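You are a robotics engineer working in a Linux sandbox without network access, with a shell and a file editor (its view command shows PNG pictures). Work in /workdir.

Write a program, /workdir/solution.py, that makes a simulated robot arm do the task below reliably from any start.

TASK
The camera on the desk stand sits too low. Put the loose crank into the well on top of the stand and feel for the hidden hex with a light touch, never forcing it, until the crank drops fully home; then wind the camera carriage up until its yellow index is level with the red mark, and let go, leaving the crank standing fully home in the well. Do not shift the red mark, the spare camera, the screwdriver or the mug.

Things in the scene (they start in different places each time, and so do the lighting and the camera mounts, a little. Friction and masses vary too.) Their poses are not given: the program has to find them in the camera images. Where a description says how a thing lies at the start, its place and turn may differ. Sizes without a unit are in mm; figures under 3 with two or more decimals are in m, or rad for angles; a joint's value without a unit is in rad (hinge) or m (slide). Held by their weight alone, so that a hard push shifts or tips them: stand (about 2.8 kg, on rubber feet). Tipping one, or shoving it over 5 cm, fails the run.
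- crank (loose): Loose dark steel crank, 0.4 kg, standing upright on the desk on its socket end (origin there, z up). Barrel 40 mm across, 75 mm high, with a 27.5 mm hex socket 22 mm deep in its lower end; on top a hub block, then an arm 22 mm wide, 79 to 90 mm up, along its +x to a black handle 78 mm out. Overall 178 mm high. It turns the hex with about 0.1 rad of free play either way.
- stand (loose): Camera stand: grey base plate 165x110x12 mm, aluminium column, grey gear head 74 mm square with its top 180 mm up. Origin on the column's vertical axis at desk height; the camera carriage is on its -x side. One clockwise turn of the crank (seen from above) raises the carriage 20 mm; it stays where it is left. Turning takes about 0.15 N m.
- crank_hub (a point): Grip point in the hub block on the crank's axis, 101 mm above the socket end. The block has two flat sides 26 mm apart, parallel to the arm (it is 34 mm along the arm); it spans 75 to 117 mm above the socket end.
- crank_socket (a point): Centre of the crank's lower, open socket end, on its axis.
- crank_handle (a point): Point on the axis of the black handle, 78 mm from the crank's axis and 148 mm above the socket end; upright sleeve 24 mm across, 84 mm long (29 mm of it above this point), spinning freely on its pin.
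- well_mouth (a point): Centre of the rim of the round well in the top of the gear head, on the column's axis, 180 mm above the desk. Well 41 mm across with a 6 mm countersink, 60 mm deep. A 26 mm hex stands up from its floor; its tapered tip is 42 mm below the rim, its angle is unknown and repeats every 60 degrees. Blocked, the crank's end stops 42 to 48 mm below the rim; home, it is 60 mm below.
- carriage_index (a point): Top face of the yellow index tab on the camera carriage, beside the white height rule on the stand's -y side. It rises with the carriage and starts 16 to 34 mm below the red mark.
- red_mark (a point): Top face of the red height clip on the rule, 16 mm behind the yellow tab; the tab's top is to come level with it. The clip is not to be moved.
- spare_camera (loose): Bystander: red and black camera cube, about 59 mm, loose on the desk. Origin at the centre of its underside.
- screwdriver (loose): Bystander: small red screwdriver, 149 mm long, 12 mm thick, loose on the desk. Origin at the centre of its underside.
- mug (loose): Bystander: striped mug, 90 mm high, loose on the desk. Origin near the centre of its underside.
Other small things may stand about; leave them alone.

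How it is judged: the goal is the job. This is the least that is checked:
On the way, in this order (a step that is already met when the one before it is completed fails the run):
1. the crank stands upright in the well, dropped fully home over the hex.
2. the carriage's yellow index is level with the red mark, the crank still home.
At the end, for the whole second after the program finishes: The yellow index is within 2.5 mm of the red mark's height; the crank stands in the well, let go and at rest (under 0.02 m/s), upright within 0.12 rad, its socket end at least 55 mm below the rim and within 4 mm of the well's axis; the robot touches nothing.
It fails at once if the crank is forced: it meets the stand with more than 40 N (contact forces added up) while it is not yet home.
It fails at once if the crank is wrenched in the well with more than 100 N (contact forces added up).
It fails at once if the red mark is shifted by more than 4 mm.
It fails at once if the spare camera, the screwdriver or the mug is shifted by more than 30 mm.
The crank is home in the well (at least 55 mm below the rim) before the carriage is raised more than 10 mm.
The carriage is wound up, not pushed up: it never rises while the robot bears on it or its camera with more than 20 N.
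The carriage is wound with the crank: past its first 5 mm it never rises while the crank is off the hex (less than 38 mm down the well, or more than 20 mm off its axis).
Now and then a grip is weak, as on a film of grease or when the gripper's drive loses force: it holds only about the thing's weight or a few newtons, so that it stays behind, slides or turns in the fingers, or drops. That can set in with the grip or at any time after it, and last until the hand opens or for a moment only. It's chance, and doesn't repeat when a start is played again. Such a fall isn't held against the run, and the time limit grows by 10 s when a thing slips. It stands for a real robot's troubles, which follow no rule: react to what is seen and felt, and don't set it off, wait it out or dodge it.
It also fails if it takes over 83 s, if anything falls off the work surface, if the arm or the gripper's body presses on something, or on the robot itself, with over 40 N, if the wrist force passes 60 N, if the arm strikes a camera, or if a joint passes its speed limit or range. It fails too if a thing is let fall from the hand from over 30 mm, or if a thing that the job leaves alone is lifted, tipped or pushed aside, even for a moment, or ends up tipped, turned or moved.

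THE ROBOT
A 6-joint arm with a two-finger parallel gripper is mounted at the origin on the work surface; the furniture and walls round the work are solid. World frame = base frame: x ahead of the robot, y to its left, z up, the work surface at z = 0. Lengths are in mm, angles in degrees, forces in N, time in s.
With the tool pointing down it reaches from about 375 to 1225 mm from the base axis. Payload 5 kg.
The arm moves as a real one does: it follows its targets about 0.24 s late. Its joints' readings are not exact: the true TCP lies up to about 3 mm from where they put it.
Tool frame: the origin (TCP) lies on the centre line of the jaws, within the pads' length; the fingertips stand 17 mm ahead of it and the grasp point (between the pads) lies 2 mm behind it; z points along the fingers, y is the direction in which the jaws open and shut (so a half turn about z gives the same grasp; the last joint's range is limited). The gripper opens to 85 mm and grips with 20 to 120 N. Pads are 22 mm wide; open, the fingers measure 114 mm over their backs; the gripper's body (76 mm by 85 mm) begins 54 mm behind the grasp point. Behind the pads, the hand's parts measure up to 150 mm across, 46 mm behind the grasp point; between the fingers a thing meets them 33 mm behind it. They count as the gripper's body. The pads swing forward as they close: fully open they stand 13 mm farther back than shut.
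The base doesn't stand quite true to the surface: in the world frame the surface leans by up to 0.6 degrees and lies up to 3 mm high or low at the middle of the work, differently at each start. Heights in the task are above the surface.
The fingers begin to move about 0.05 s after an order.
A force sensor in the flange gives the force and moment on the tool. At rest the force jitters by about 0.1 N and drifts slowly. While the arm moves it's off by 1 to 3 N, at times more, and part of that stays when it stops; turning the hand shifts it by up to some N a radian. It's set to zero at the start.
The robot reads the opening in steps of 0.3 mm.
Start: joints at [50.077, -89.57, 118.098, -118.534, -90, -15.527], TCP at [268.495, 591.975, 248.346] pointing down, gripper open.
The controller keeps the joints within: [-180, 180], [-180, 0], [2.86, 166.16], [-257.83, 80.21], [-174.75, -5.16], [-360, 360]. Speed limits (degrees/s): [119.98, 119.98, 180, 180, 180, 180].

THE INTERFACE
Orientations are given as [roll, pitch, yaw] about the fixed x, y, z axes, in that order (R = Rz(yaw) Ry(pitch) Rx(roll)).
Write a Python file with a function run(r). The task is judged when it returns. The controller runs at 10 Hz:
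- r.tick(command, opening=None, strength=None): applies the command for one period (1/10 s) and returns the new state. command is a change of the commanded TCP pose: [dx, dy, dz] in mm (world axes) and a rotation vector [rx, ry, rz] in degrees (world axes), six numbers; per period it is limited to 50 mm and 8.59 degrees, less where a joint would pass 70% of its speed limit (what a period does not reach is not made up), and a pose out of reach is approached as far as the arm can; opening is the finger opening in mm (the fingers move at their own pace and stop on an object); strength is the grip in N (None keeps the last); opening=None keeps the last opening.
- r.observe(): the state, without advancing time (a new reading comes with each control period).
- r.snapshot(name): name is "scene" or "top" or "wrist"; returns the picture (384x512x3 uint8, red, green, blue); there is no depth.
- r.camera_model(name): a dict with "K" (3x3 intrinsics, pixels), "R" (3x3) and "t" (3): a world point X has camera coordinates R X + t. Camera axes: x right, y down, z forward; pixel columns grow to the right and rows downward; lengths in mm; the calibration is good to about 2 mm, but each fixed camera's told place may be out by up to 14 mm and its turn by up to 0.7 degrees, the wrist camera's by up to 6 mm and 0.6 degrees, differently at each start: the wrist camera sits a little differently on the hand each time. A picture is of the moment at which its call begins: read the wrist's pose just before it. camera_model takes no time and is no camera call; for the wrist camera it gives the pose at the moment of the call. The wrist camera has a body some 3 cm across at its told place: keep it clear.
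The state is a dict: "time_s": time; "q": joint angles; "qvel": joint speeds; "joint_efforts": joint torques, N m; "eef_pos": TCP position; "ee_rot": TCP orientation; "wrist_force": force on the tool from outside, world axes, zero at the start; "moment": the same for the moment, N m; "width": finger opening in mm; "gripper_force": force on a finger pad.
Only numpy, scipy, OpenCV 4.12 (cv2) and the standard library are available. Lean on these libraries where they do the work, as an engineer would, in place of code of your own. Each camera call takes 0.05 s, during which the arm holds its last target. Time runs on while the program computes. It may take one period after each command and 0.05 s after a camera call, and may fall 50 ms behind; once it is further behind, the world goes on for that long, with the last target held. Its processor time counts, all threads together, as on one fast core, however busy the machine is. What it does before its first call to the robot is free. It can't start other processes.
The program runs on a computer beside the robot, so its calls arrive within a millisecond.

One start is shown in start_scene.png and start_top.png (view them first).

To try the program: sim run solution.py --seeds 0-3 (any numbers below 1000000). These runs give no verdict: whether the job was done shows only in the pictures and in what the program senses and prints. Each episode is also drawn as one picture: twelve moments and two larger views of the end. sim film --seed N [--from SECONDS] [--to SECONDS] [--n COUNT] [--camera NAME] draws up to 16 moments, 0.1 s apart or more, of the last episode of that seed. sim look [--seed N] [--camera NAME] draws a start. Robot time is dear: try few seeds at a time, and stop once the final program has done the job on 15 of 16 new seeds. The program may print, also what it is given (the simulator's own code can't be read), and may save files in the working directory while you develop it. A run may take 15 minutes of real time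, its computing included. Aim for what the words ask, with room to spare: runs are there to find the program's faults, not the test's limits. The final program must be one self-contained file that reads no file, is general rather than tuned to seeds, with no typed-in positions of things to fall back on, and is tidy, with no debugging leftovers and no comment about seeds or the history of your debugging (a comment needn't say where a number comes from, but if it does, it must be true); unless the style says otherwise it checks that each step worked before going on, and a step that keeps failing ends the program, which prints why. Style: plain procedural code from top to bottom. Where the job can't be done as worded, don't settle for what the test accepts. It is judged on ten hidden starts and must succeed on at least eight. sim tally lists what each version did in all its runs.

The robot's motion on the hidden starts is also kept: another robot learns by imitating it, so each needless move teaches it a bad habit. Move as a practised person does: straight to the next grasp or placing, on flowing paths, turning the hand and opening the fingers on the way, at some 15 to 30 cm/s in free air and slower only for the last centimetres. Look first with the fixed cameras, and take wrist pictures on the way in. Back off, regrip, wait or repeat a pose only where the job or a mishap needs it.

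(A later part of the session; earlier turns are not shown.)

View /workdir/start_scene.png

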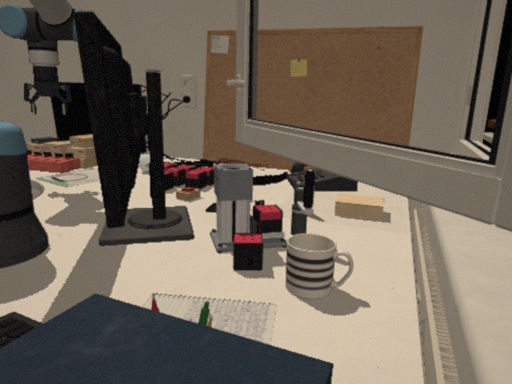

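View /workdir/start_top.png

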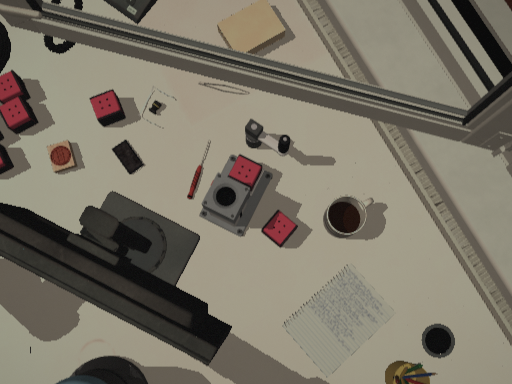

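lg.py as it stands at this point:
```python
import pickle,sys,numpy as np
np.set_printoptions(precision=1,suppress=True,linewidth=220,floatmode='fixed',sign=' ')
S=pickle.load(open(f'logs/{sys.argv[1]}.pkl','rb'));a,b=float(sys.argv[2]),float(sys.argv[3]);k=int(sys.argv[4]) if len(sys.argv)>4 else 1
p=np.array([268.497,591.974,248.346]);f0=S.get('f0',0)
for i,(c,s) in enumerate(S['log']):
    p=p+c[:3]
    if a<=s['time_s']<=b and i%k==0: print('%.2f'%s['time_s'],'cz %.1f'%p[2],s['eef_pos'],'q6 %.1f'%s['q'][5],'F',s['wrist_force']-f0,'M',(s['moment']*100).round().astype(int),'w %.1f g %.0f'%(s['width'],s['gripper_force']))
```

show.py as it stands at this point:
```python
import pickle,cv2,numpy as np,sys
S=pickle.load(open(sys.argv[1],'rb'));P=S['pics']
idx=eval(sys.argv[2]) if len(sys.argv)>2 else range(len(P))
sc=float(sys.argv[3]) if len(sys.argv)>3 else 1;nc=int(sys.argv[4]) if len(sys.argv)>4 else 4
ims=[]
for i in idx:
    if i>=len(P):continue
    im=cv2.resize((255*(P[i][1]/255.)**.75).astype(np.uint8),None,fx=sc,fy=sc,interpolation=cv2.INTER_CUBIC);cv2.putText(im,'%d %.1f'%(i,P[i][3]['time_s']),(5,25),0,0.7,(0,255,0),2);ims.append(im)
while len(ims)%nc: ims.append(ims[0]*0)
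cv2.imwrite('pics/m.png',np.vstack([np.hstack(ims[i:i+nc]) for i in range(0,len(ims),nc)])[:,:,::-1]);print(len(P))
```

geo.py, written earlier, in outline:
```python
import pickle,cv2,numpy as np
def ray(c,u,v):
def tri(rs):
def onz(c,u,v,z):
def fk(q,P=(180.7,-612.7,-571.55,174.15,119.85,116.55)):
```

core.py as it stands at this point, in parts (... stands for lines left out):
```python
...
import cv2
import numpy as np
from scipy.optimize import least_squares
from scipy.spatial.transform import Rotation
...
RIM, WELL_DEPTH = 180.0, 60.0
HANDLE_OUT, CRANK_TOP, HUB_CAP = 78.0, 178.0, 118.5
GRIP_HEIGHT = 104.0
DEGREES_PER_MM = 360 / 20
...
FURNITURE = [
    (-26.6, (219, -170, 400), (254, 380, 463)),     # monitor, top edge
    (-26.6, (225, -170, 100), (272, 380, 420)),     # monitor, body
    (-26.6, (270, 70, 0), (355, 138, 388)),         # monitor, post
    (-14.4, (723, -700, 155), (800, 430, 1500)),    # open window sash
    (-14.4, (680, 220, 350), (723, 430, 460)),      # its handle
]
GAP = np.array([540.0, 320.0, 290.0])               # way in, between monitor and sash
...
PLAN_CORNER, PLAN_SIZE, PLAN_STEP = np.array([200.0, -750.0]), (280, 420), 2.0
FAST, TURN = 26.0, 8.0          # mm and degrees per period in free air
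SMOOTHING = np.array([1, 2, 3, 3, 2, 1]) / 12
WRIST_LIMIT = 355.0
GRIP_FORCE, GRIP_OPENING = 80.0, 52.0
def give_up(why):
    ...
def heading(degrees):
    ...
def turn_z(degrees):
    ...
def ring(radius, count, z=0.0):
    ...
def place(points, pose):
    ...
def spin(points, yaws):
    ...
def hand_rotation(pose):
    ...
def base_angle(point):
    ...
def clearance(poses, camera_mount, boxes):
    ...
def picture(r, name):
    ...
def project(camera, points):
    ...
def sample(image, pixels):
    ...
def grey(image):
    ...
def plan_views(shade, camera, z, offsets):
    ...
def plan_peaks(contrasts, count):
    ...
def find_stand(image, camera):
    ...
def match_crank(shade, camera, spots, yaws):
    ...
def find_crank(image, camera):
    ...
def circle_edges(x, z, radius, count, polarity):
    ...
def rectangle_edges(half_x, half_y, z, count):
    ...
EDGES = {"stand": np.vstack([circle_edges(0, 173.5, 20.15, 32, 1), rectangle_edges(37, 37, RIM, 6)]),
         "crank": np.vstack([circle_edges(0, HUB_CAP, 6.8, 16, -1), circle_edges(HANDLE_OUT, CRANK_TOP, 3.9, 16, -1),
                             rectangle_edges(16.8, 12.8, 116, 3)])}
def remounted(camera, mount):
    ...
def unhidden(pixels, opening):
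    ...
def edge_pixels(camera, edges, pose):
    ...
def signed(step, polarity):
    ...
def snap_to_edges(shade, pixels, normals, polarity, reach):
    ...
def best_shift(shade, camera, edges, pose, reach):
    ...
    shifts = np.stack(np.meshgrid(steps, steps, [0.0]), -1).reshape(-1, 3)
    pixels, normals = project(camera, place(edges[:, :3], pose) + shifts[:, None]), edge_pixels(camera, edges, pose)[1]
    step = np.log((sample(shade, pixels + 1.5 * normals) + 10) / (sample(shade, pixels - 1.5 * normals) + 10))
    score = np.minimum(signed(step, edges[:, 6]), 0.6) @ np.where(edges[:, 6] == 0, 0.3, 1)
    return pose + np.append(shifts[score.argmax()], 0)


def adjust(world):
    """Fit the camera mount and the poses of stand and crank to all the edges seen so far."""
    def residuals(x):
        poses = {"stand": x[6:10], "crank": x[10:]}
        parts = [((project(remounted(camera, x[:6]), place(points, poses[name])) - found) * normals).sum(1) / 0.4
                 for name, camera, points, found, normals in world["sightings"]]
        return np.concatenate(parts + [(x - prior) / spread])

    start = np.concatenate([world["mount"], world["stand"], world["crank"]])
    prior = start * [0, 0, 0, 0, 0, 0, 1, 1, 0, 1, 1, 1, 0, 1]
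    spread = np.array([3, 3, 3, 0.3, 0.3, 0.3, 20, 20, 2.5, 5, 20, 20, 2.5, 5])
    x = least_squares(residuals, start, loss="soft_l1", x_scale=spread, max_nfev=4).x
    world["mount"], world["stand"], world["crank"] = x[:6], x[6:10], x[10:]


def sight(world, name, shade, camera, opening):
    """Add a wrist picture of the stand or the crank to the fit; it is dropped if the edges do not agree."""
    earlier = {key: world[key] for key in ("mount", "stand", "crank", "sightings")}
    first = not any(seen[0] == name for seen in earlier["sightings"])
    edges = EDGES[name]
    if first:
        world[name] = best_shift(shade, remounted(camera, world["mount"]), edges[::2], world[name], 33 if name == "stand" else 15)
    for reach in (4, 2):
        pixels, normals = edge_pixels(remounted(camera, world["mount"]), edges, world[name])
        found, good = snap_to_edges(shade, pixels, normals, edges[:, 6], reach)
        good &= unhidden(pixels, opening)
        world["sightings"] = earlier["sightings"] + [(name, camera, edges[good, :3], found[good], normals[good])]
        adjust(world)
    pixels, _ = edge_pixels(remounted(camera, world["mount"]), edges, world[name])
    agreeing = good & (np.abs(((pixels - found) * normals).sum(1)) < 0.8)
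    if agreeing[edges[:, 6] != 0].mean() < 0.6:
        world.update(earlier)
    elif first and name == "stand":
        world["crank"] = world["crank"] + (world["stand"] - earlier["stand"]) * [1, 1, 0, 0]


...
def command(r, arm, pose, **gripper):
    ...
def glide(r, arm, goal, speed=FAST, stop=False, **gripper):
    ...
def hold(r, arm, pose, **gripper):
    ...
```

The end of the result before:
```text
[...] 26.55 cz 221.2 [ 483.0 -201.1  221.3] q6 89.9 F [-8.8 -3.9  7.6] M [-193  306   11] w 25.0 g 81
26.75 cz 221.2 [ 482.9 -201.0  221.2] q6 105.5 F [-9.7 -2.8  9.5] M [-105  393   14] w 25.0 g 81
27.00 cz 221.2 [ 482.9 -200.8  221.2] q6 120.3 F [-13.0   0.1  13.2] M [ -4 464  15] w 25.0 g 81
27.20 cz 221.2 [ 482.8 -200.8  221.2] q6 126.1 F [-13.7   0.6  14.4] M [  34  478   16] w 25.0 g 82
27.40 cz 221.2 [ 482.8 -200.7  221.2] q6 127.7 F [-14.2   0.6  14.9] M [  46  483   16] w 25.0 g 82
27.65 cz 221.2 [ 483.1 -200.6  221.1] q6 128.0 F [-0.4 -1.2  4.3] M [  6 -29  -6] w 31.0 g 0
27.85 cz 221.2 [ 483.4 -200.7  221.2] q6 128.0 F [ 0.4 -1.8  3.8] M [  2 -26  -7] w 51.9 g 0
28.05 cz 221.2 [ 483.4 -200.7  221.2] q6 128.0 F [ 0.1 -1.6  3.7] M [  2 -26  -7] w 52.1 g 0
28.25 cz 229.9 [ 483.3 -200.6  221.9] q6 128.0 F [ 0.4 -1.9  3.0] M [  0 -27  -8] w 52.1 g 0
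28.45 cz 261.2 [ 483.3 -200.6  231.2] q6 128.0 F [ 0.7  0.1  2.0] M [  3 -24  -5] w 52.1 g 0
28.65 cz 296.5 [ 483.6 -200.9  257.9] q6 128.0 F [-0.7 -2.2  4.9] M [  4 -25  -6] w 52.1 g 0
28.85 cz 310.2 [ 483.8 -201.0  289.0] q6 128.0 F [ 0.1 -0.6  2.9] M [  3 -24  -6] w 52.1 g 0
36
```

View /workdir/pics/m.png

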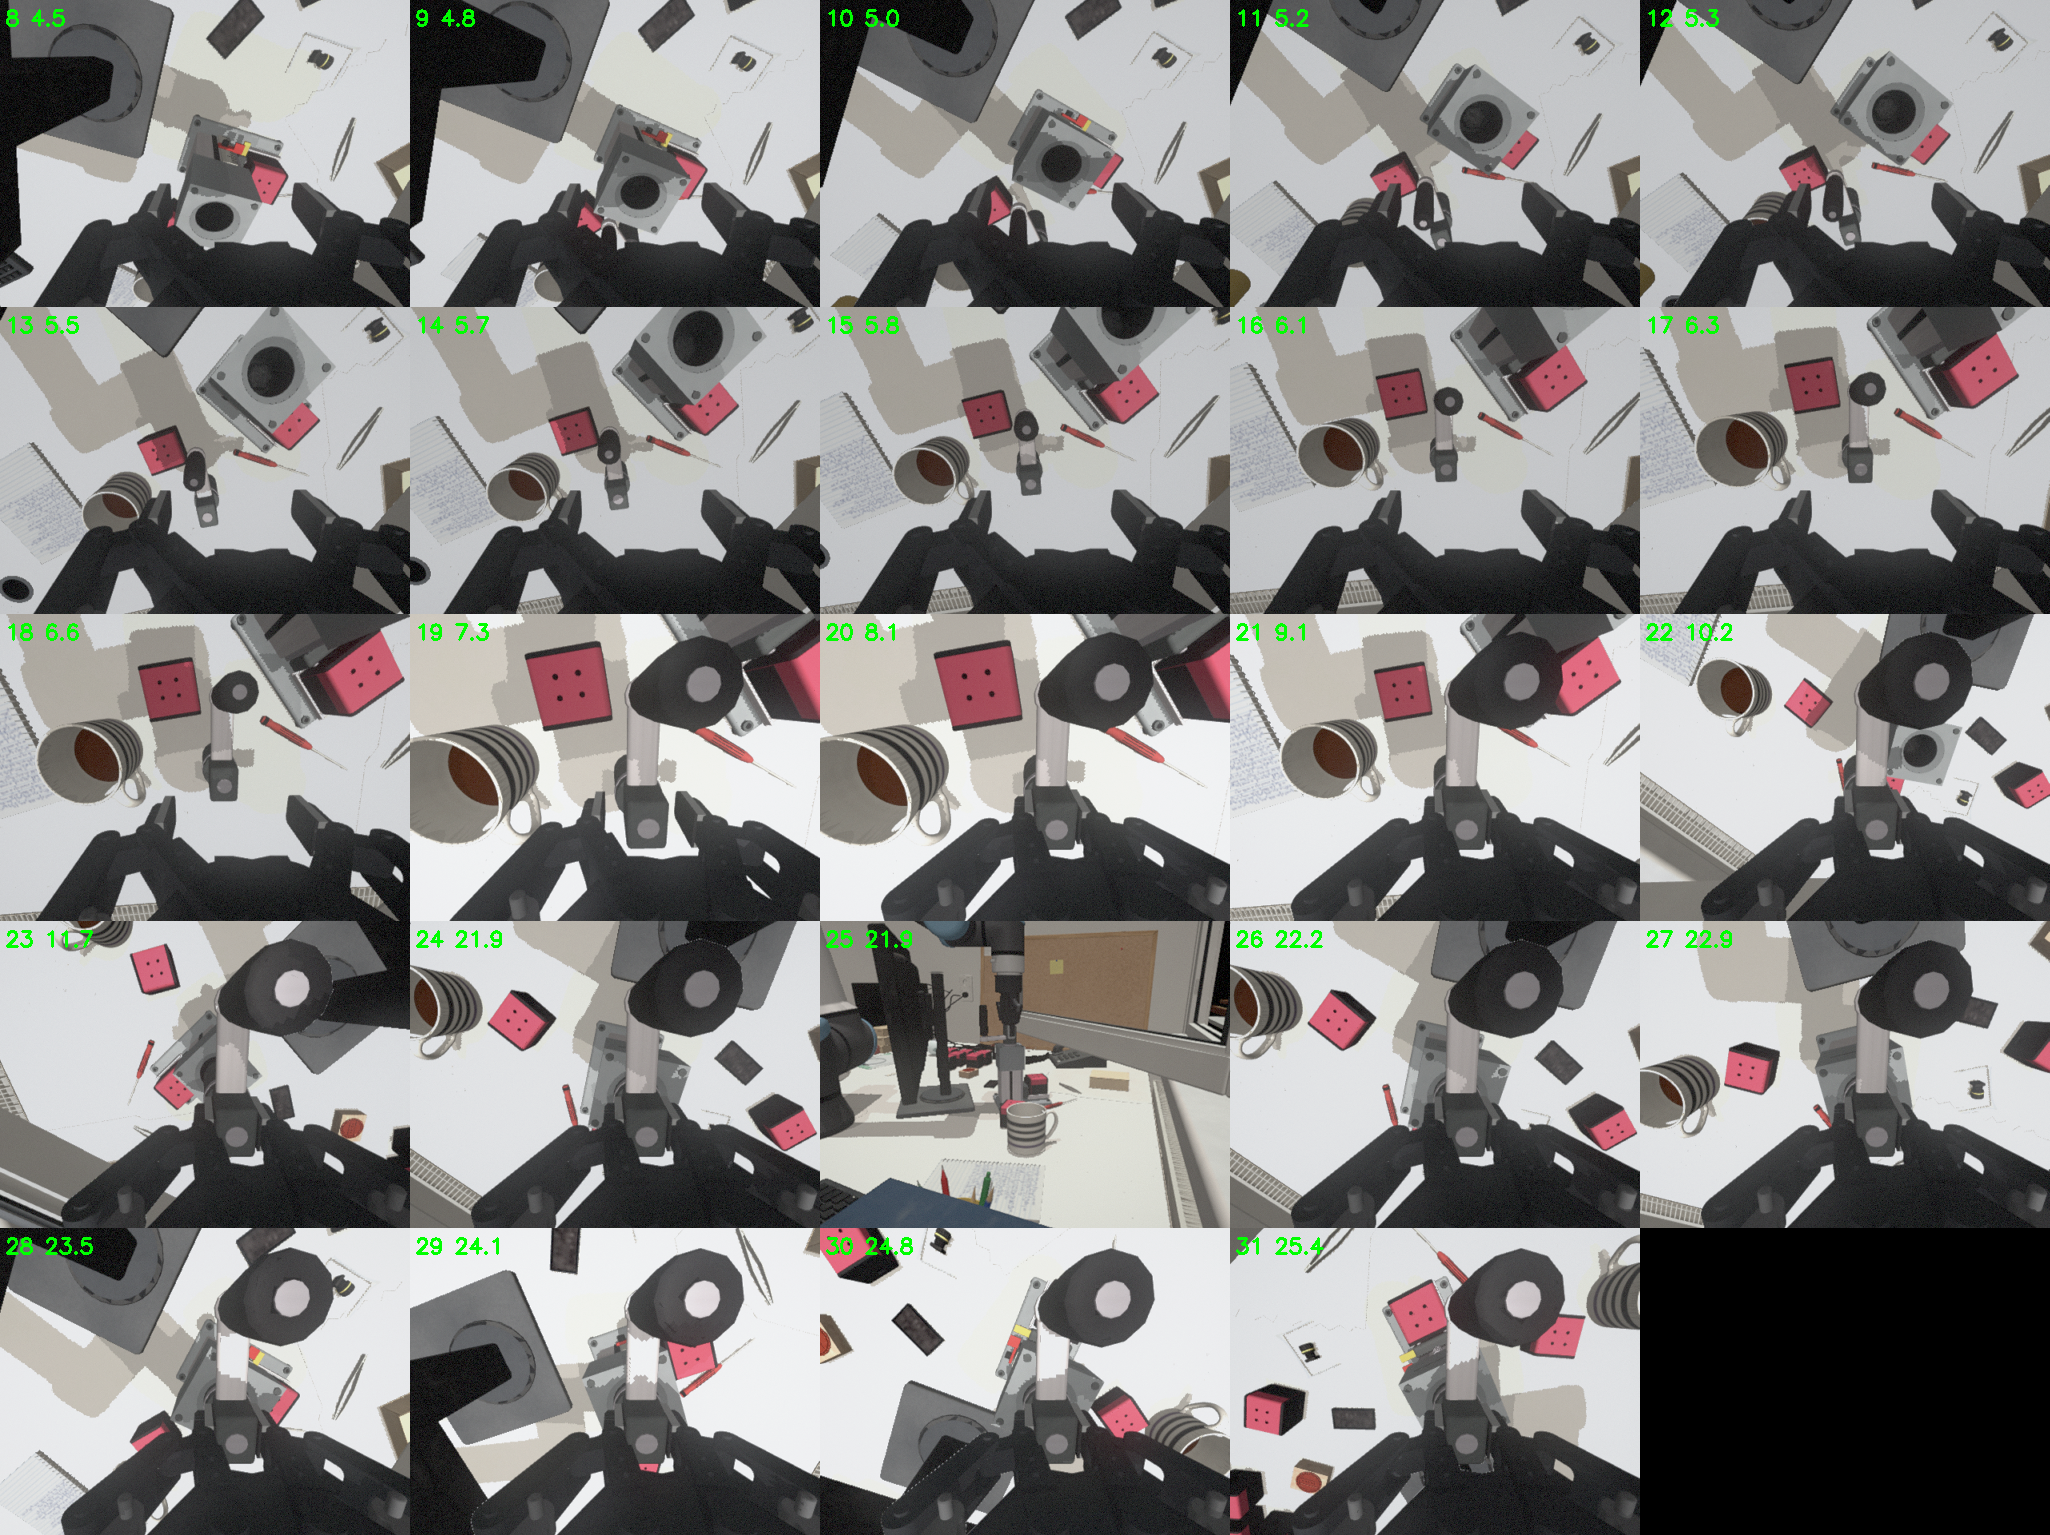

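```bash
cd /workdir; python3 - <<'E'
s=open('core.py').read()
a=s.index('def adjust(world):');b=s.index('def sight(')
s=s[:a]+'''def adjust(world):
    """Fit the camera mount and the poses of stand and crank to all the edges seen so far."""
    def residuals(x, weights=1.0):
        things = np.where(is_crank, place(points, x[10:]), place(points, x[6:10]))
        in_camera = np.einsum("nij,nj->ni", rotations, things) + shifts
        pixels = project(remounted({"K": world["K"], "R": np.eye(3), "t": np.zeros(3)}, x[:6]), in_camera)
        return np.concatenate([((pixels - found) * normals).sum(1) / 0.4 * weights, (x - prior) / spread])

    is_crank, rotations, shifts, points, found, normals = (np.concatenate(column) for column in zip(*world["sightings"]))
    x = np.concatenate([world["mount"], world["stand"], world["crank"]])
    prior = x * [0, 0, 0, 0, 0, 0, 1, 1, 0, 1, 1, 1, 0, 1]
    spread = np.array([3, 3, 3, 0.3, 0.3, 0.3, 20, 20, 2.5, 5, 20, 20, 2.5, 5])
    for tolerance in (5, 1.2):
        weights = (1 + (residuals(x)[:len(points)] / tolerance) ** 2) ** -0.5
        x = x + least_squares(lambda step: residuals(x + step, weights), np.zeros(len(x)), method="lm", ftol=1e-3).x
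    world["mount"], world["stand"], world["crank"] = x[:6], x[6:10], x[10:]


'''+s[b:]
s=s.replace('''first = not any(seen[0] == name for seen in earlier["sightings"])''','''first = not world["views"][name]''')
s=s.replace('''        world["sightings"] = earlier["sightings"] + [(name, camera, edges[good, :3], found[good], normals[good])]
''','''        shared = [np.repeat([value], good.sum(), 0) for value in ([name == "crank"], camera["R"], camera["t"])]
        world["sightings"] = earlier["sightings"] + [(*shared, edges[good, :3], found[good], normals[good])]
''')
s=s.replace('''        world.update(earlier)
    elif first and''','''        world.update(earlier)
        return
    world["views"][name] += 1
    if first and''')
open('core.py','w').write(s)
E
cat > rp.py <<'E'
import pickle,sys,time
exec(open('core.py').read())
np.set_printoptions(precision=2,suppress=True,linewidth=220)
def replay(f,tmax=7.2,verbose=True):
    P=pickle.load(open(f,'rb'))['pics'];top=[p for p in P if p[0]=='top'][0]
    world={'mount':np.zeros(6),'sightings':[],'views':{'stand':0,'crank':0},'stand':find_stand(*top[1:3]),'crank':find_crank(*top[1:3])}
    for i,(n,im,cam,s) in enumerate(P):
        if n!='wrist':continue
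        world['K']=cam['K'];eye=-cam['R'].T@cam['t']
        for name in('stand','crank'):
            if s['time_s']>tmax and (name=='crank' or s['time_s']>tmax+4.2):continue
            E=EDGES[name];pts=place(E[E[:,6]!=0,:3],world[name])
            if np.linalg.norm(eye-pts.mean(0))>330 or not unhidden(project(cam,pts),s['width']).all():continue
            t=time.process_time();sight(world,name,grey(im),cam,s['width'])
            if verbose:print(i,name,round(s['time_s'],2),round(s['ee_rot'][2]),len(world['sightings']),world['mount'],world['stand'],world['crank'],round(time.process_time()-t,3))
    return world,P
if __name__=='__main__':
    for f in sys.argv[1:]: replay(f'logs/{f}.pkl');print()
E
python3 rp.py 4 8; python3 lg.py 8 11 40 8;  python3 show.py logs/8.pkl "range(2,27)" .8 5
```

View /workdir/pics/m.png

```text
8 stand 4.5 81 1 [-0.    0.26 -0.58 -0.29 -0.22 -0.1 ] [ 486.87 -199.57   -0.44  153.51] [ 478.87 -382.37    0.    114.  ] 0.016
9 stand 4.75 87 2 [-1.53  0.28 -1.33 -0.35 -0.26 -0.26] [ 485.38 -199.01   -0.08  153.4 ] [ 478.87 -382.37    0.    114.  ] 0.011
10 stand 5.0 92 3 [-3.13  0.68 -1.1  -0.38 -0.25 -0.28] [ 483.71 -199.27   -0.29  153.4 ] [ 478.87 -382.37    0.    114.  ] 0.012
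11 stand 5.25 98 4 [-0.94  0.15 -2.28 -0.33 -0.23 -0.4 ] [ 485.75 -198.65    0.81  153.24] [ 478.87 -382.37    0.    114.  ] 0.011
11 crank 5.25 98 5 [-0.74  0.6  -2.91 -0.33 -0.22 -0.37] [ 485.95 -198.86    1.54  153.27] [ 478.5  -385.73   -1.66  115.47] 0.014
12 stand 5.3 99 6 [-0.56  0.65 -3.01 -0.33 -0.19 -0.35] [ 486.04 -198.86    1.64  153.3 ] [ 478.57 -385.82   -1.67  115.46] 0.014
12 crank 5.3 99 7 [-0.76  0.48 -2.72 -0.32 -0.22 -0.36] [ 485.92 -198.83    1.35  153.29] [ 478.42 -385.12   -1.24  115.46] 0.015
13 stand 5.55 104 8 [-0.63  0.33 -2.63 -0.3  -0.21 -0.38] [ 486.01 -198.78    1.29  153.22] [ 478.42 -384.96   -1.13  115.42] 0.016
13 crank 5.55 104 9 [-1.09 -0.7  -1.77 -0.22 -0.29 -0.47] [ 485.8  -198.41    0.33  153.16] [ 477.78 -382.75    0.44  115.27] 0.016
14 crank 5.7 108 10 [-1.26 -0.9  -1.57 -0.2  -0.3  -0.48] [ 485.64 -198.36    0.08  153.15] [ 477.56 -382.65    0.31  115.22] 0.016
15 crank 5.85 110 11 [-1.42 -1.14 -1.33 -0.2  -0.28 -0.49] [ 485.44 -198.27   -0.25  153.14] [ 477.28 -382.58    0.01  115.18] 0.017
16 crank 6.1 114 12 [-1.44 -1.48 -1.08 -0.2  -0.21 -0.51] [ 485.15 -198.08   -0.72  153.11] [ 476.81 -382.48   -0.47  115.09] 0.017
17 crank 6.35 115 13 [-1.5  -1.81 -0.76 -0.22 -0.1  -0.5 ] [ 484.72 -197.9    -1.33  153.09] [ 476.17 -382.43   -1.08  114.96] 0.018
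18 crank 6.6 115 14 [-1.67 -1.85 -0.43 -0.27 -0.09 -0.5 ] [ 484.5  -197.82   -1.77  153.09] [ 475.89 -382.4    -1.61  114.92] 0.018
22 stand 10.2 164 15 [-1.38  1.72 -2.27 -0.33 -0.25 -0.25] [ 485.48 -200.11    1.31  153.35] [ 477.87 -384.4     1.29  115.28] 0.021

8 stand 4.3 84 1 [ 0.01 -0.38  0.84 -0.14 -0.    0.  ] [ 491.75 -129.32    0.64  147.12] [ 489.75 -422.52    0.    208.  ] 0.014
9 stand 4.55 90 2 [ 0.87 -4.56 -0.73 -0.14 -0.02  0.27] [ 493.46 -124.95    0.37  147.46] [ 489.75 -422.52    0.    208.  ] 0.012
10 stand 4.8 100 3 [ 1.13 -4.35 -0.53 -0.06 -0.06  0.27] [ 493.87 -125.36    0.68  147.48] [ 489.75 -422.52    0.    208.  ] 0.012
11 stand 5.05 113 4 [ 1.71 -2.13 -1.98 -0.28 -0.03  0.29] [ 494.38 -126.34    2.07  147.51] [ 489.75 -422.52    0.    208.  ] 0.013
12 stand 5.2 123 5 [ 1.48 -1.57 -1.83 -0.33 -0.    0.36] [ 494.12 -126.81    2.    147.62] [ 489.75 -422.52    0.    208.  ] 0.013
13 stand 5.45 137 6 [ 1.1  -1.7  -0.81 -0.32  0.02  0.36] [ 493.72 -127.16    0.98  147.66] [ 489.75 -422.52    0.    208.  ] 0.014
14 stand 5.6 147 7 [ 2.02 -2.1  -0.61 -0.36  0.27  0.27] [ 493.63 -126.86    0.37  147.51] [ 489.75 -422.52    0.    208.  ] 0.014
15 crank 5.95 168 8 [ 2.   -2.23 -0.43 -0.35  0.26  0.25] [ 493.64 -126.82    0.2   147.49] [ 490.14 -420.82    0.68  209.91] 0.015
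16 crank 6.2 -176 9 [ 1.94 -2.51 -0.37 -0.29  0.22  0.21] [ 493.71 -126.75    0.21  147.47] [ 490.14 -420.8     0.34  209.89] 0.015
17 crank 6.35 -167 10 [ 1.94 -3.13 -0.16 -0.19  0.16  0.11] [ 493.84 -126.53    0.06  147.38] [ 489.9  -420.54    0.03  209.72] 0.016
18 crank 6.5 -160 11 [ 1.99 -3.83 -0.02 -0.07  0.1  -0.01] [ 494.02 -126.31    0.02  147.29] [ 489.67 -420.23   -0.06  209.5 ] 0.017
19 crank 6.75 -153 12 [ 2.03 -4.34 -0.1   0.06  0.07 -0.08] [ 494.15 -126.23    0.21  147.24] [ 489.61 -420.04    0.21  209.34] 0.018
20 crank 7.1 -151 13 [ 1.81 -4.75  0.24  0.13 -0.   -0.13] [ 494.17 -126.17   -0.05  147.21] [ 489.53 -419.97   -0.14  209.27] 0.018

11.75 cz 288.6 [ 493.9 -131.4  293.8] q6 -244.4 F [ 0.4  0.7  0.1] M [ 2 -2 16] w 24.5 g 85
12.60 cz 287.2 [ 493.9 -130.6  287.8] q6 -244.3 F [ 0.2 -0.2  0.0] M [ 0 -3 16] w 24.5 g 85
13.40 cz 282.4 [ 493.9 -130.6  283.4] q6 -244.3 F [ 0.5 -0.1 -0.6] M [ 0 -2 16] w 24.5 g 85
14.20 cz 277.6 [ 494.0 -130.6  279.0] q6 -244.3 F [-2.0  3.5  8.2] M [ 106   83   17] w 24.5 g 86
15.00 cz 277.0 [ 493.7 -130.1  277.5] q6 -244.2 F [-1.6  3.2  0.6] M [ 107   55   18] w 24.5 g 85
15.80 cz 262.5 [ 493.7 -129.7  266.5] q6 -244.2 F [-1.1  3.7  1.3] M [ 128   63   18] w 24.5 g 85
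16.60 cz 248.0 [ 493.6 -129.3  250.6] q6 -244.2 F [-1.4  5.0  0.7] M [ 149   73   17] w 24.5 g 85
17.40 cz 243.2 [ 493.6 -129.0  244.1] q6 -244.1 F [-0.6  3.4  0.1] M [ 88  50  17] w 24.5 g 85
18.20 cz 242.1 [ 493.6 -128.8  241.1] q6 -240.5 F [-4.3  3.0  8.8] M [ 119  202   23] w 24.5 g 86
19.00 cz 241.0 [ 493.4 -128.6  241.1] q6 -224.8 F [-2.9  1.2  7.5] M [ 118  135   20] w 24.5 g 86
19.80 cz 240.7 [ 493.2 -128.5  240.6] q6 -208.8 F [-3.6  1.3  8.8] M [ 187  170   25] w 24.5 g 86
20.60 cz 241.9 [ 492.9 -128.4  241.8] q6 -192.8 F [-1.4 -0.2  4.1] M [ 194   70   21] w 24.5 g 85
21.40 cz 241.9 [ 492.8 -128.3  241.6] q6 -176.8 F [-1.9 -0.1  5.0] M [ 254   24   18] w 24.5 g 86
22.20 cz 241.2 [ 492.8 -128.3  241.1] q6 -160.8 F [-1.9 -1.2  5.5] M [292 -41  16] w 24.5 g 85
23.00 cz 241.6 [ 492.8 -128.3  241.1] q6 -144.8 F [-4.3  0.9  7.0] M [343 -32  15] w 24.5 g 86
23.80 cz 241.7 [ 492.6 -128.3  241.6] q6 -128.8 F [-2.0  1.0  6.6] M [ 345 -134    9] w 24.5 g 86
24.60 cz 241.3 [ 492.5 -128.3  241.6] q6 -112.9 F [-2.7  0.9  5.2] M [ 327 -208    5] w 24.5 g 86
25.40 cz 240.5 [ 492.4 -128.4  241.0] q6 -96.9 F [-3.1  0.9  5.0] M [ 313 -256    3] w 24.5 g 86
26.20 cz 241.4 [ 492.3 -128.4  241.5] q6 -80.9 F [-2.7  1.7  4.9] M [ 284 -312    1] w 24.5 g 86
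27.00 cz 241.3 [ 492.2 -128.3  241.5] q6 -64.9 F [-3.7  3.8  6.6] M [ 267 -342   -4] w 24.5 g 86
27.80 cz 240.5 [ 492.1 -128.2  241.3] q6 -48.9 F [-1.2  3.9  4.6] M [ 201 -396   -5] w 24.5 g 85
28.60 cz 239.9 [ 492.2 -128.2  240.8] q6 -32.9 F [-2.3  4.4  8.6] M [ 183 -391   -1] w 24.5 g 86
29.40 cz 240.5 [ 492.1 -127.9  241.5] q6 -16.8 F [-1.1  2.8  5.5] M [  87 -408   -3] w 24.5 g 86
30.20 cz 240.7 [ 492.1 -127.7  241.6] q6 -0.8 F [ 0.4  2.2  4.7] M [  -4 -412   -3] w 24.5 g 85
31.00 cz 239.8 [ 492.1 -127.7  240.9] q6 15.2 F [ 0.0  2.5  5.1] M [ -48 -380    0] w 24.5 g 86
31.80 cz 240.1 [ 492.1 -127.6  240.9] q6 31.2 F [ 1.5  1.7  6.5] M [ -92 -335    6] w 24.5 g 86
32.70 cz 241.0 [ 492.0 -127.6  241.4] q6 47.4 F [ 2.8  0.6  4.8] M [-147 -313    6] w 24.5 g 85
33.60 cz 241.0 [ 491.6 -127.4  241.4] q6 91.1 F [ 4.6  0.2  3.1] M [-130 -198   17] w 24.5 g 85
34.45 cz 241.0 [ 491.3 -127.0  241.0] q6 153.7 F [ 4.3 -4.4  1.5] M [ -16 -129   21] w 24.5 g 85
35.30 cz 241.0 [ 491.6 -126.9  241.3] q6 217.4 F [ 1.9 -4.8  5.8] M [ 158 -262   16] w 24.5 g 85
36.20 cz 241.0 [ 492.0 -127.1  241.7] q6 283.0 F [-1.3 -2.6  4.9] M [  92 -387    0] w 24.5 g 85
37.05 cz 241.0 [ 491.9 -127.6  241.8] q6 345.6 F [ 1.1  1.6  4.8] M [  13 -453   -2] w 24.5 g 85
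37.90 cz 241.0 [ 417.7 -201.7  240.8] q6 359.9 F [-1.3  4.6 -4.0] M [ -38 -217  -20] w 24.5 g 84
38.75 cz 249.7 [ 416.5 -202.8  241.7] q6 359.9 F [-9.4  4.4  3.3] M [-12  13  -2] w 52.1 g 0
38
```

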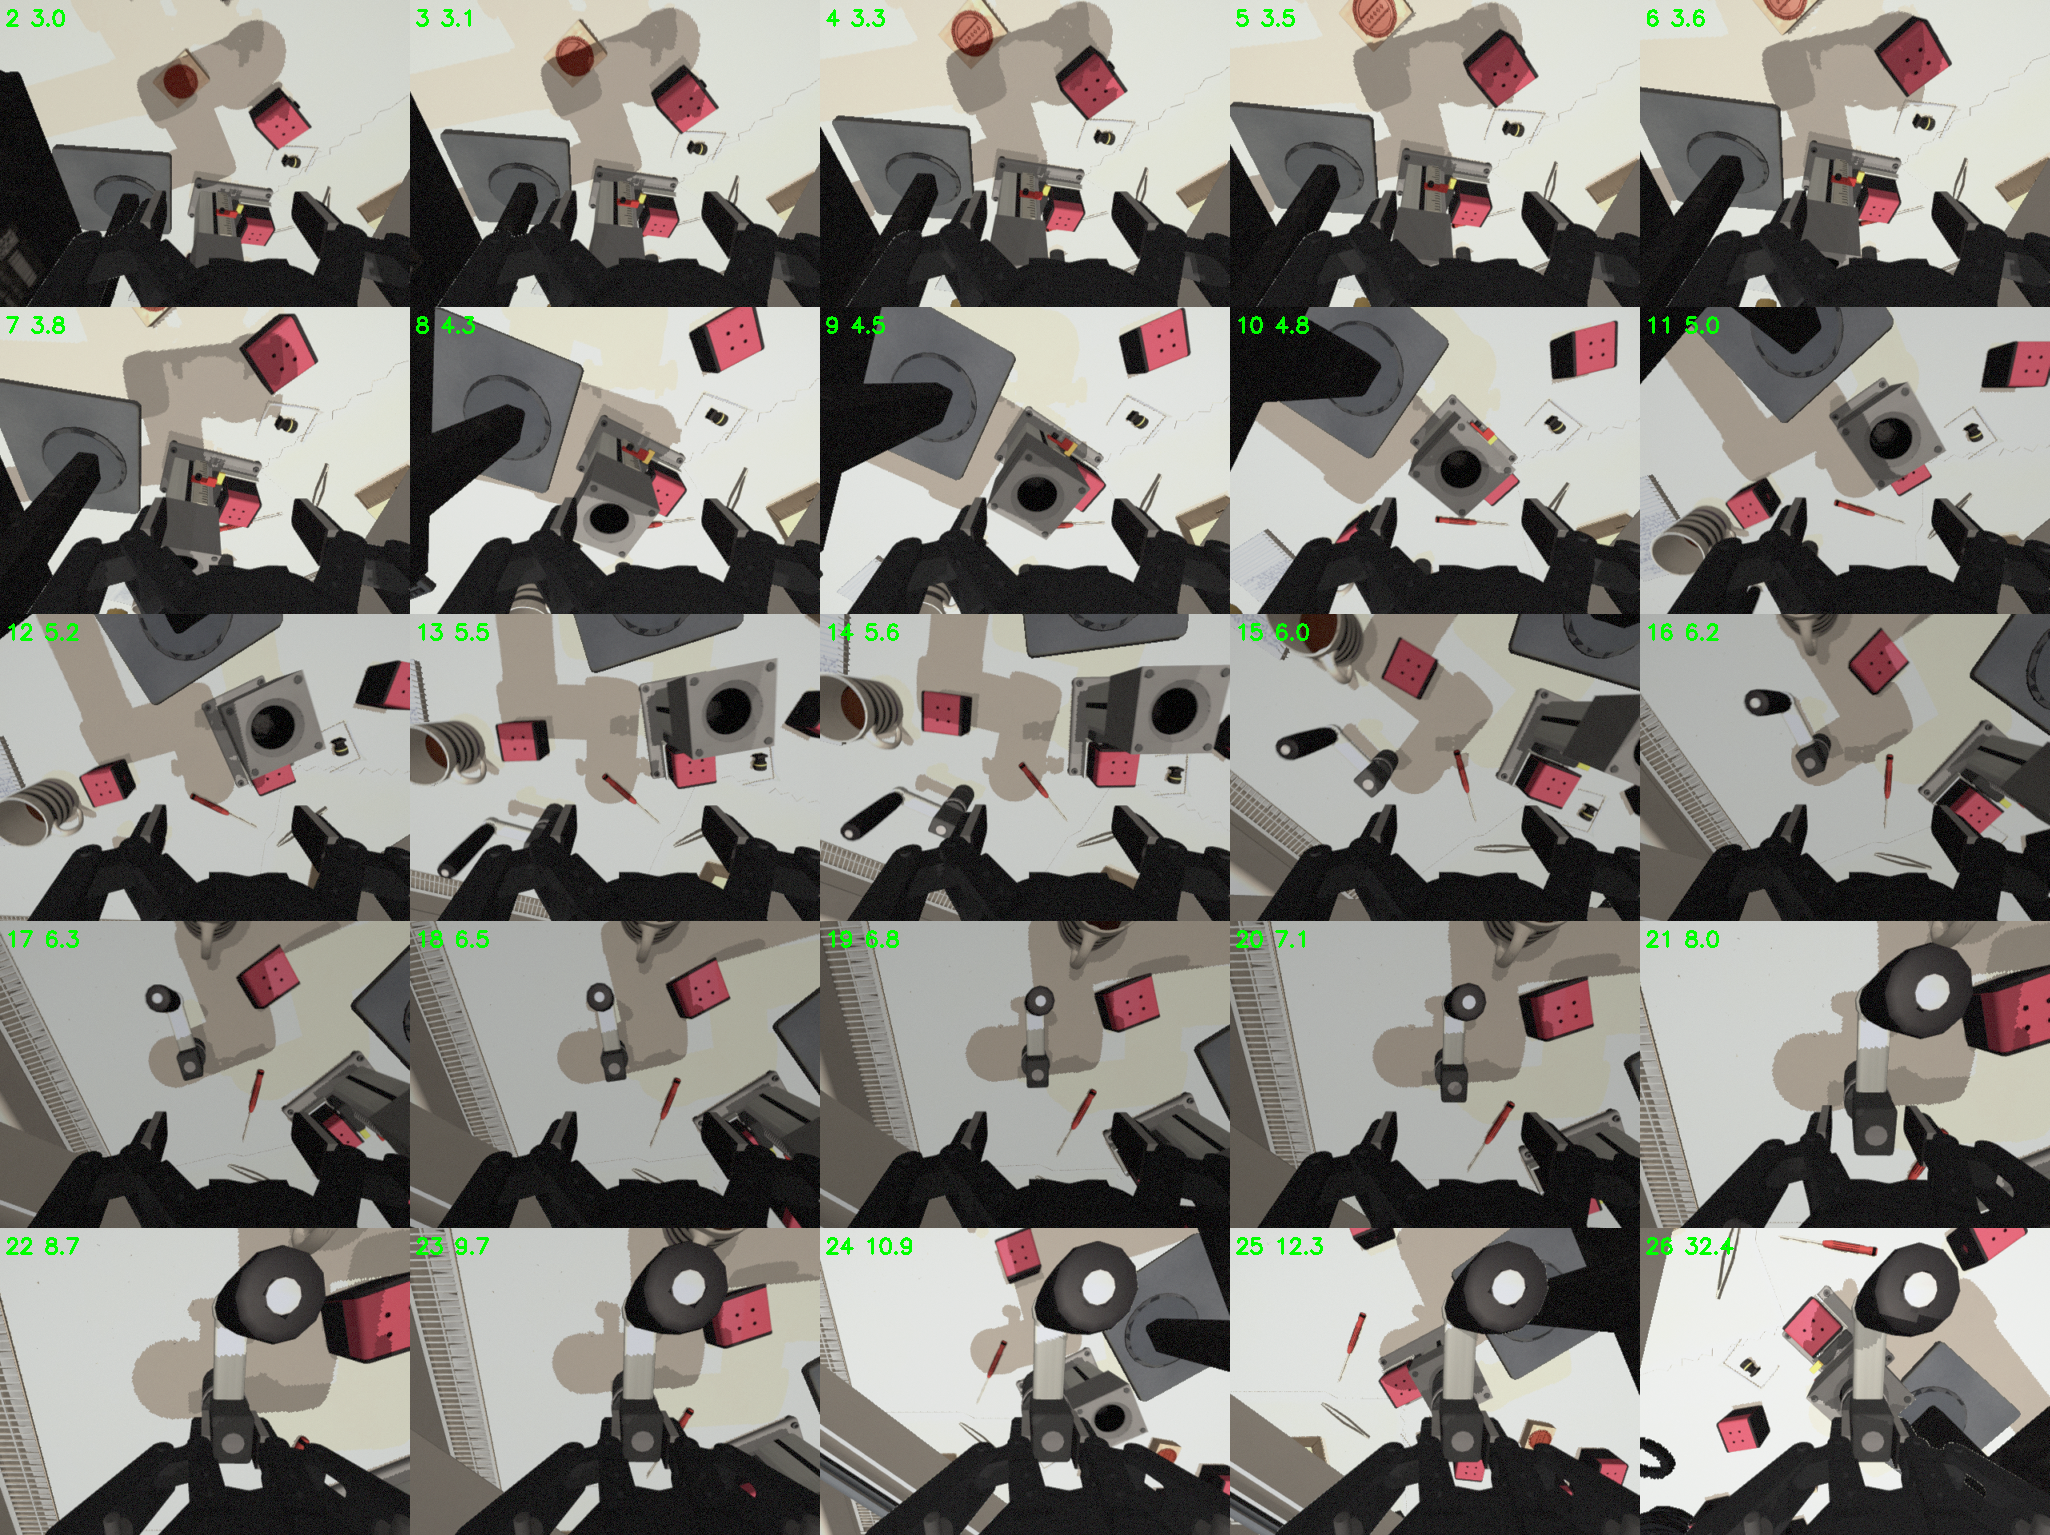

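```bash
cd /workdir; cat > f3.py <<'E'
from rp import *
def models(g):
    return {'stand':np.vstack([circle_edges(0,g[1],g[0],32,1),rectangle_edges(g[2],g[2],180,6)]),'crank':np.vstack([circle_edges(0,g[4],g[3],16,-1),circle_edges(g[6],178,g[5],16,-1),rectangle_edges(g[7],g[8],g[9],3)])}
g0=np.array([20.15,173.5,37,6.8,118.5,3.9,78,16.8,12.8,116])
D=[]
for f,tm in(('data/ex1_566.pkl',20),('data/ex1_594.pkl',20),('logs/4.pkl',7.4),('logs/8.pkl',8.1)):
    w,P=replay(f,min(tm,7.2) if tm<10 else tm,False);obs=[]
    for i,(n,im,cam,s) in enumerate(P):
        if n!='wrist':continue
        for name in('stand','crank'):
            if s['time_s']>tm and(name=='crank' or s['time_s']>11):continue
            E=EDGES[name];c=remounted(cam,w['mount']);uv,nr=edge_pixels(c,E,w[name])
            if np.linalg.norm(-c['R'].T@c['t']-w[name][:3]-[0,0,150])>330:continue
            m,ok=snap_to_edges(grey(im),uv,nr,E[:,6],4);ok&=unhidden(uv,s['width']+10)
            if ok[E[:,6]!=0].mean()>.8: obs.append((i,name,cam,m,nr,ok,s))
    D.append((w,obs))
def run(free,show=False):
    # globals: g(10), f scale, k1, dt, cx, cy ; per run: mount6 stand4 crank4 lean2
    G0=np.r_[g0,0,0,0,0,0];GS=np.r_[[1]*10,.02,.05,.03,3,3]*np.where(free,1,1e-4)
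    x0=np.concatenate([G0]+[np.r_[np.zeros(6),w['stand']*[1,1,0,1],w['crank']*[1,1,0,1],0,0] for w,o in D]);S=np.concatenate([GS]+[[3,3,3,.3,.3,.3,20,20,2.5,5,20,20,2.5,5,.3,.3]]*len(D))
    def parts(x):
        M=models(x[:10]);out=[]
        for k,(w,obs) in enumerate(D):
            y=x[15+16*k:31+16*k];L=cv2.Rodrigues(np.radians([y[14],y[15],0]))[0]
            for i,name,cam,m,nr,ok,s in obs:
                p=y[6:10] if name=='stand' else y[10:14]
                X=(M[name][:,:3]@turn_z(p[3]).T)@L.T+p[:3]
                if 'V' not in cam:
                    from geo import fk
                    cam['V']=(fk(s['q']+s['qvel']*.01)[-1]@np.linalg.inv(fk(s['q'])[-1])-np.eye(4))/.01
                X=X-x[12]*(X@cam['V'][:3,:3].T+cam['V'][:3,3])
                c=remounted(cam,y[:6]);q=X@c['R'].T+c['t'];q=q[:,:2]/q[:,2:];q=q*(1+x[10]+x[11]*(q**2).sum(1,keepdims=True))
                out.append(((q*cam['K'][0,0]+cam['K'][:2,2]+x[13:15]-m)*nr).sum(1)[ok])
        return out
    z=np.zeros(len(x0));W=1
    for tol in(2,1,.4,.4):
        z=least_squares(lambda z:np.r_[np.concatenate(parts(x0+z*S))*W/.25,z],z,method='lm',ftol=1e-4).x
        e=np.concatenate(parts(x0+z*S));W=(1+(e/tol)**2)**-.5
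    x=x0+z*S;print('cost',np.log(1+(e/.4)**2).sum().round(1),x[:10],x[10:15].round(4).tolist())
    for k in range(len(D)):print('   ',x[15+16*k:31+16*k])
run([0]*15);run([1]*10+[0]*5);run([1]*10+[0,0,1,0,0]);run([1]*15)
E
time python3 f3.py
```

```text
cost 1066.9 [ 20.2 173.5  37.    6.8 118.5   3.9  78.   16.8  12.8 116. ] [-0.0, 0.0, -0.0, -0.0, 0.0]
    [  -3.9   -5.     2.2   -0.    -0.5   -0.2  554.7 -141.4    2.7  128.7  522.2 -429.5    1.1  196.9    0.2    0.2]
    [  -2.1   -5.    -2.3    0.1    0.1    0.4  582.6 -274.5    1.   123.8  438.5 -343.9    0.4   10.     0.3   -0.4]
    [  -0.9    2.3   -2.3   -0.4   -0.2   -0.2  484.7 -199.8    1.5  153.4  477.3 -384.     1.7  115.3    0.2    0.3]
    [   0.3   -3.7    0.7    0.1   -0.2    0.2  493.1 -128.3   -0.4  147.5  490.2 -421.4    0.5  209.8   -0.4    0.1]
cost 922.6 [ 20.2 173.8  37.    6.7 117.8   3.8  77.8  16.4  12.9 114.6] [-0.0, 0.0, -0.0, -0.0, 0.0]
    [  -4.    -4.7    2.3   -0.1   -0.5   -0.1  555.  -140.9    2.2  128.8  522.6 -429.3    1.7  196.9    0.4    0. ]
    [  -2.6   -4.7   -2.6   -0.    -0.     0.4  582.3 -274.3    1.   123.7  438.2 -343.6    0.8   10.     0.4   -0.2]
    [  -0.8    2.6   -3.6   -0.4   -0.1   -0.2  485.2 -200.6    2.5  153.4  477.6 -384.6    3.8  115.3   -0.1    0.2]
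    [   0.2   -3.4    0.2    0.    -0.1    0.3  493.5 -128.2   -0.1  147.6  490.7 -421.3    1.9  209.9   -0.3   -0.1]
cost 891.3 [ 20.2 173.8  37.    6.7 117.8   3.9  77.9  16.5  12.9 114.6] [-0.0, 0.0, -0.0017, -0.0, -0.0]
    [  -4.    -5.1    4.6   -0.1   -0.4    0.1  554.8 -140.8    0.   128.8  523.  -429.4   -1.   196.9    0.4    0. ]
    [  -2.1   -5.1   -2.     0.     0.     0.3  582.7 -274.     0.5  123.6  438.4 -343.1   -0.1    9.8    0.3   -0.3]
    [  -0.3    3.1   -4.5   -0.3   -0.1   -0.2  485.8 -200.6    3.7  153.4  478.3 -384.7    4.6  115.3   -0.1    0.2]
    [   0.3   -3.     0.2    0.    -0.1    0.4  493.6 -128.1    0.2  147.6  491.  -421.     1.7  209.9   -0.3   -0. ]
cost 859.3 [ 20.2 173.9  37.    6.7 118.1   3.9  78.1  16.5  12.9 114.9] [-0.0051, 0.0008, -0.0019, -0.5361, -0.8562]
    [  -4.1   -5.4    5.4   -0.2   -0.3    0.1  554.4 -141.1    0.   128.9  522.8 -429.7   -0.9  196.9    0.3    0.1]
    [  -2.3   -5.2   -1.3   -0.1    0.     0.3  582.9 -273.9    0.8  123.6  438.4 -342.8    0.1    9.7    0.3   -0.3]
    [  -0.3    3.1   -3.5   -0.5   -0.    -0.1  485.3 -200.3    3.7  153.4  478.1 -384.7    3.9  115.4   -0.     0.3]
    [   1.    -3.5    0.2   -0.1    0.     0.2  494.1 -127.7    0.9  147.4  490.6 -420.8    1.8  209.8   -0.4   -0.1]

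real	0m11.220s
user	0m11.602s
sys	0m0.132s
```

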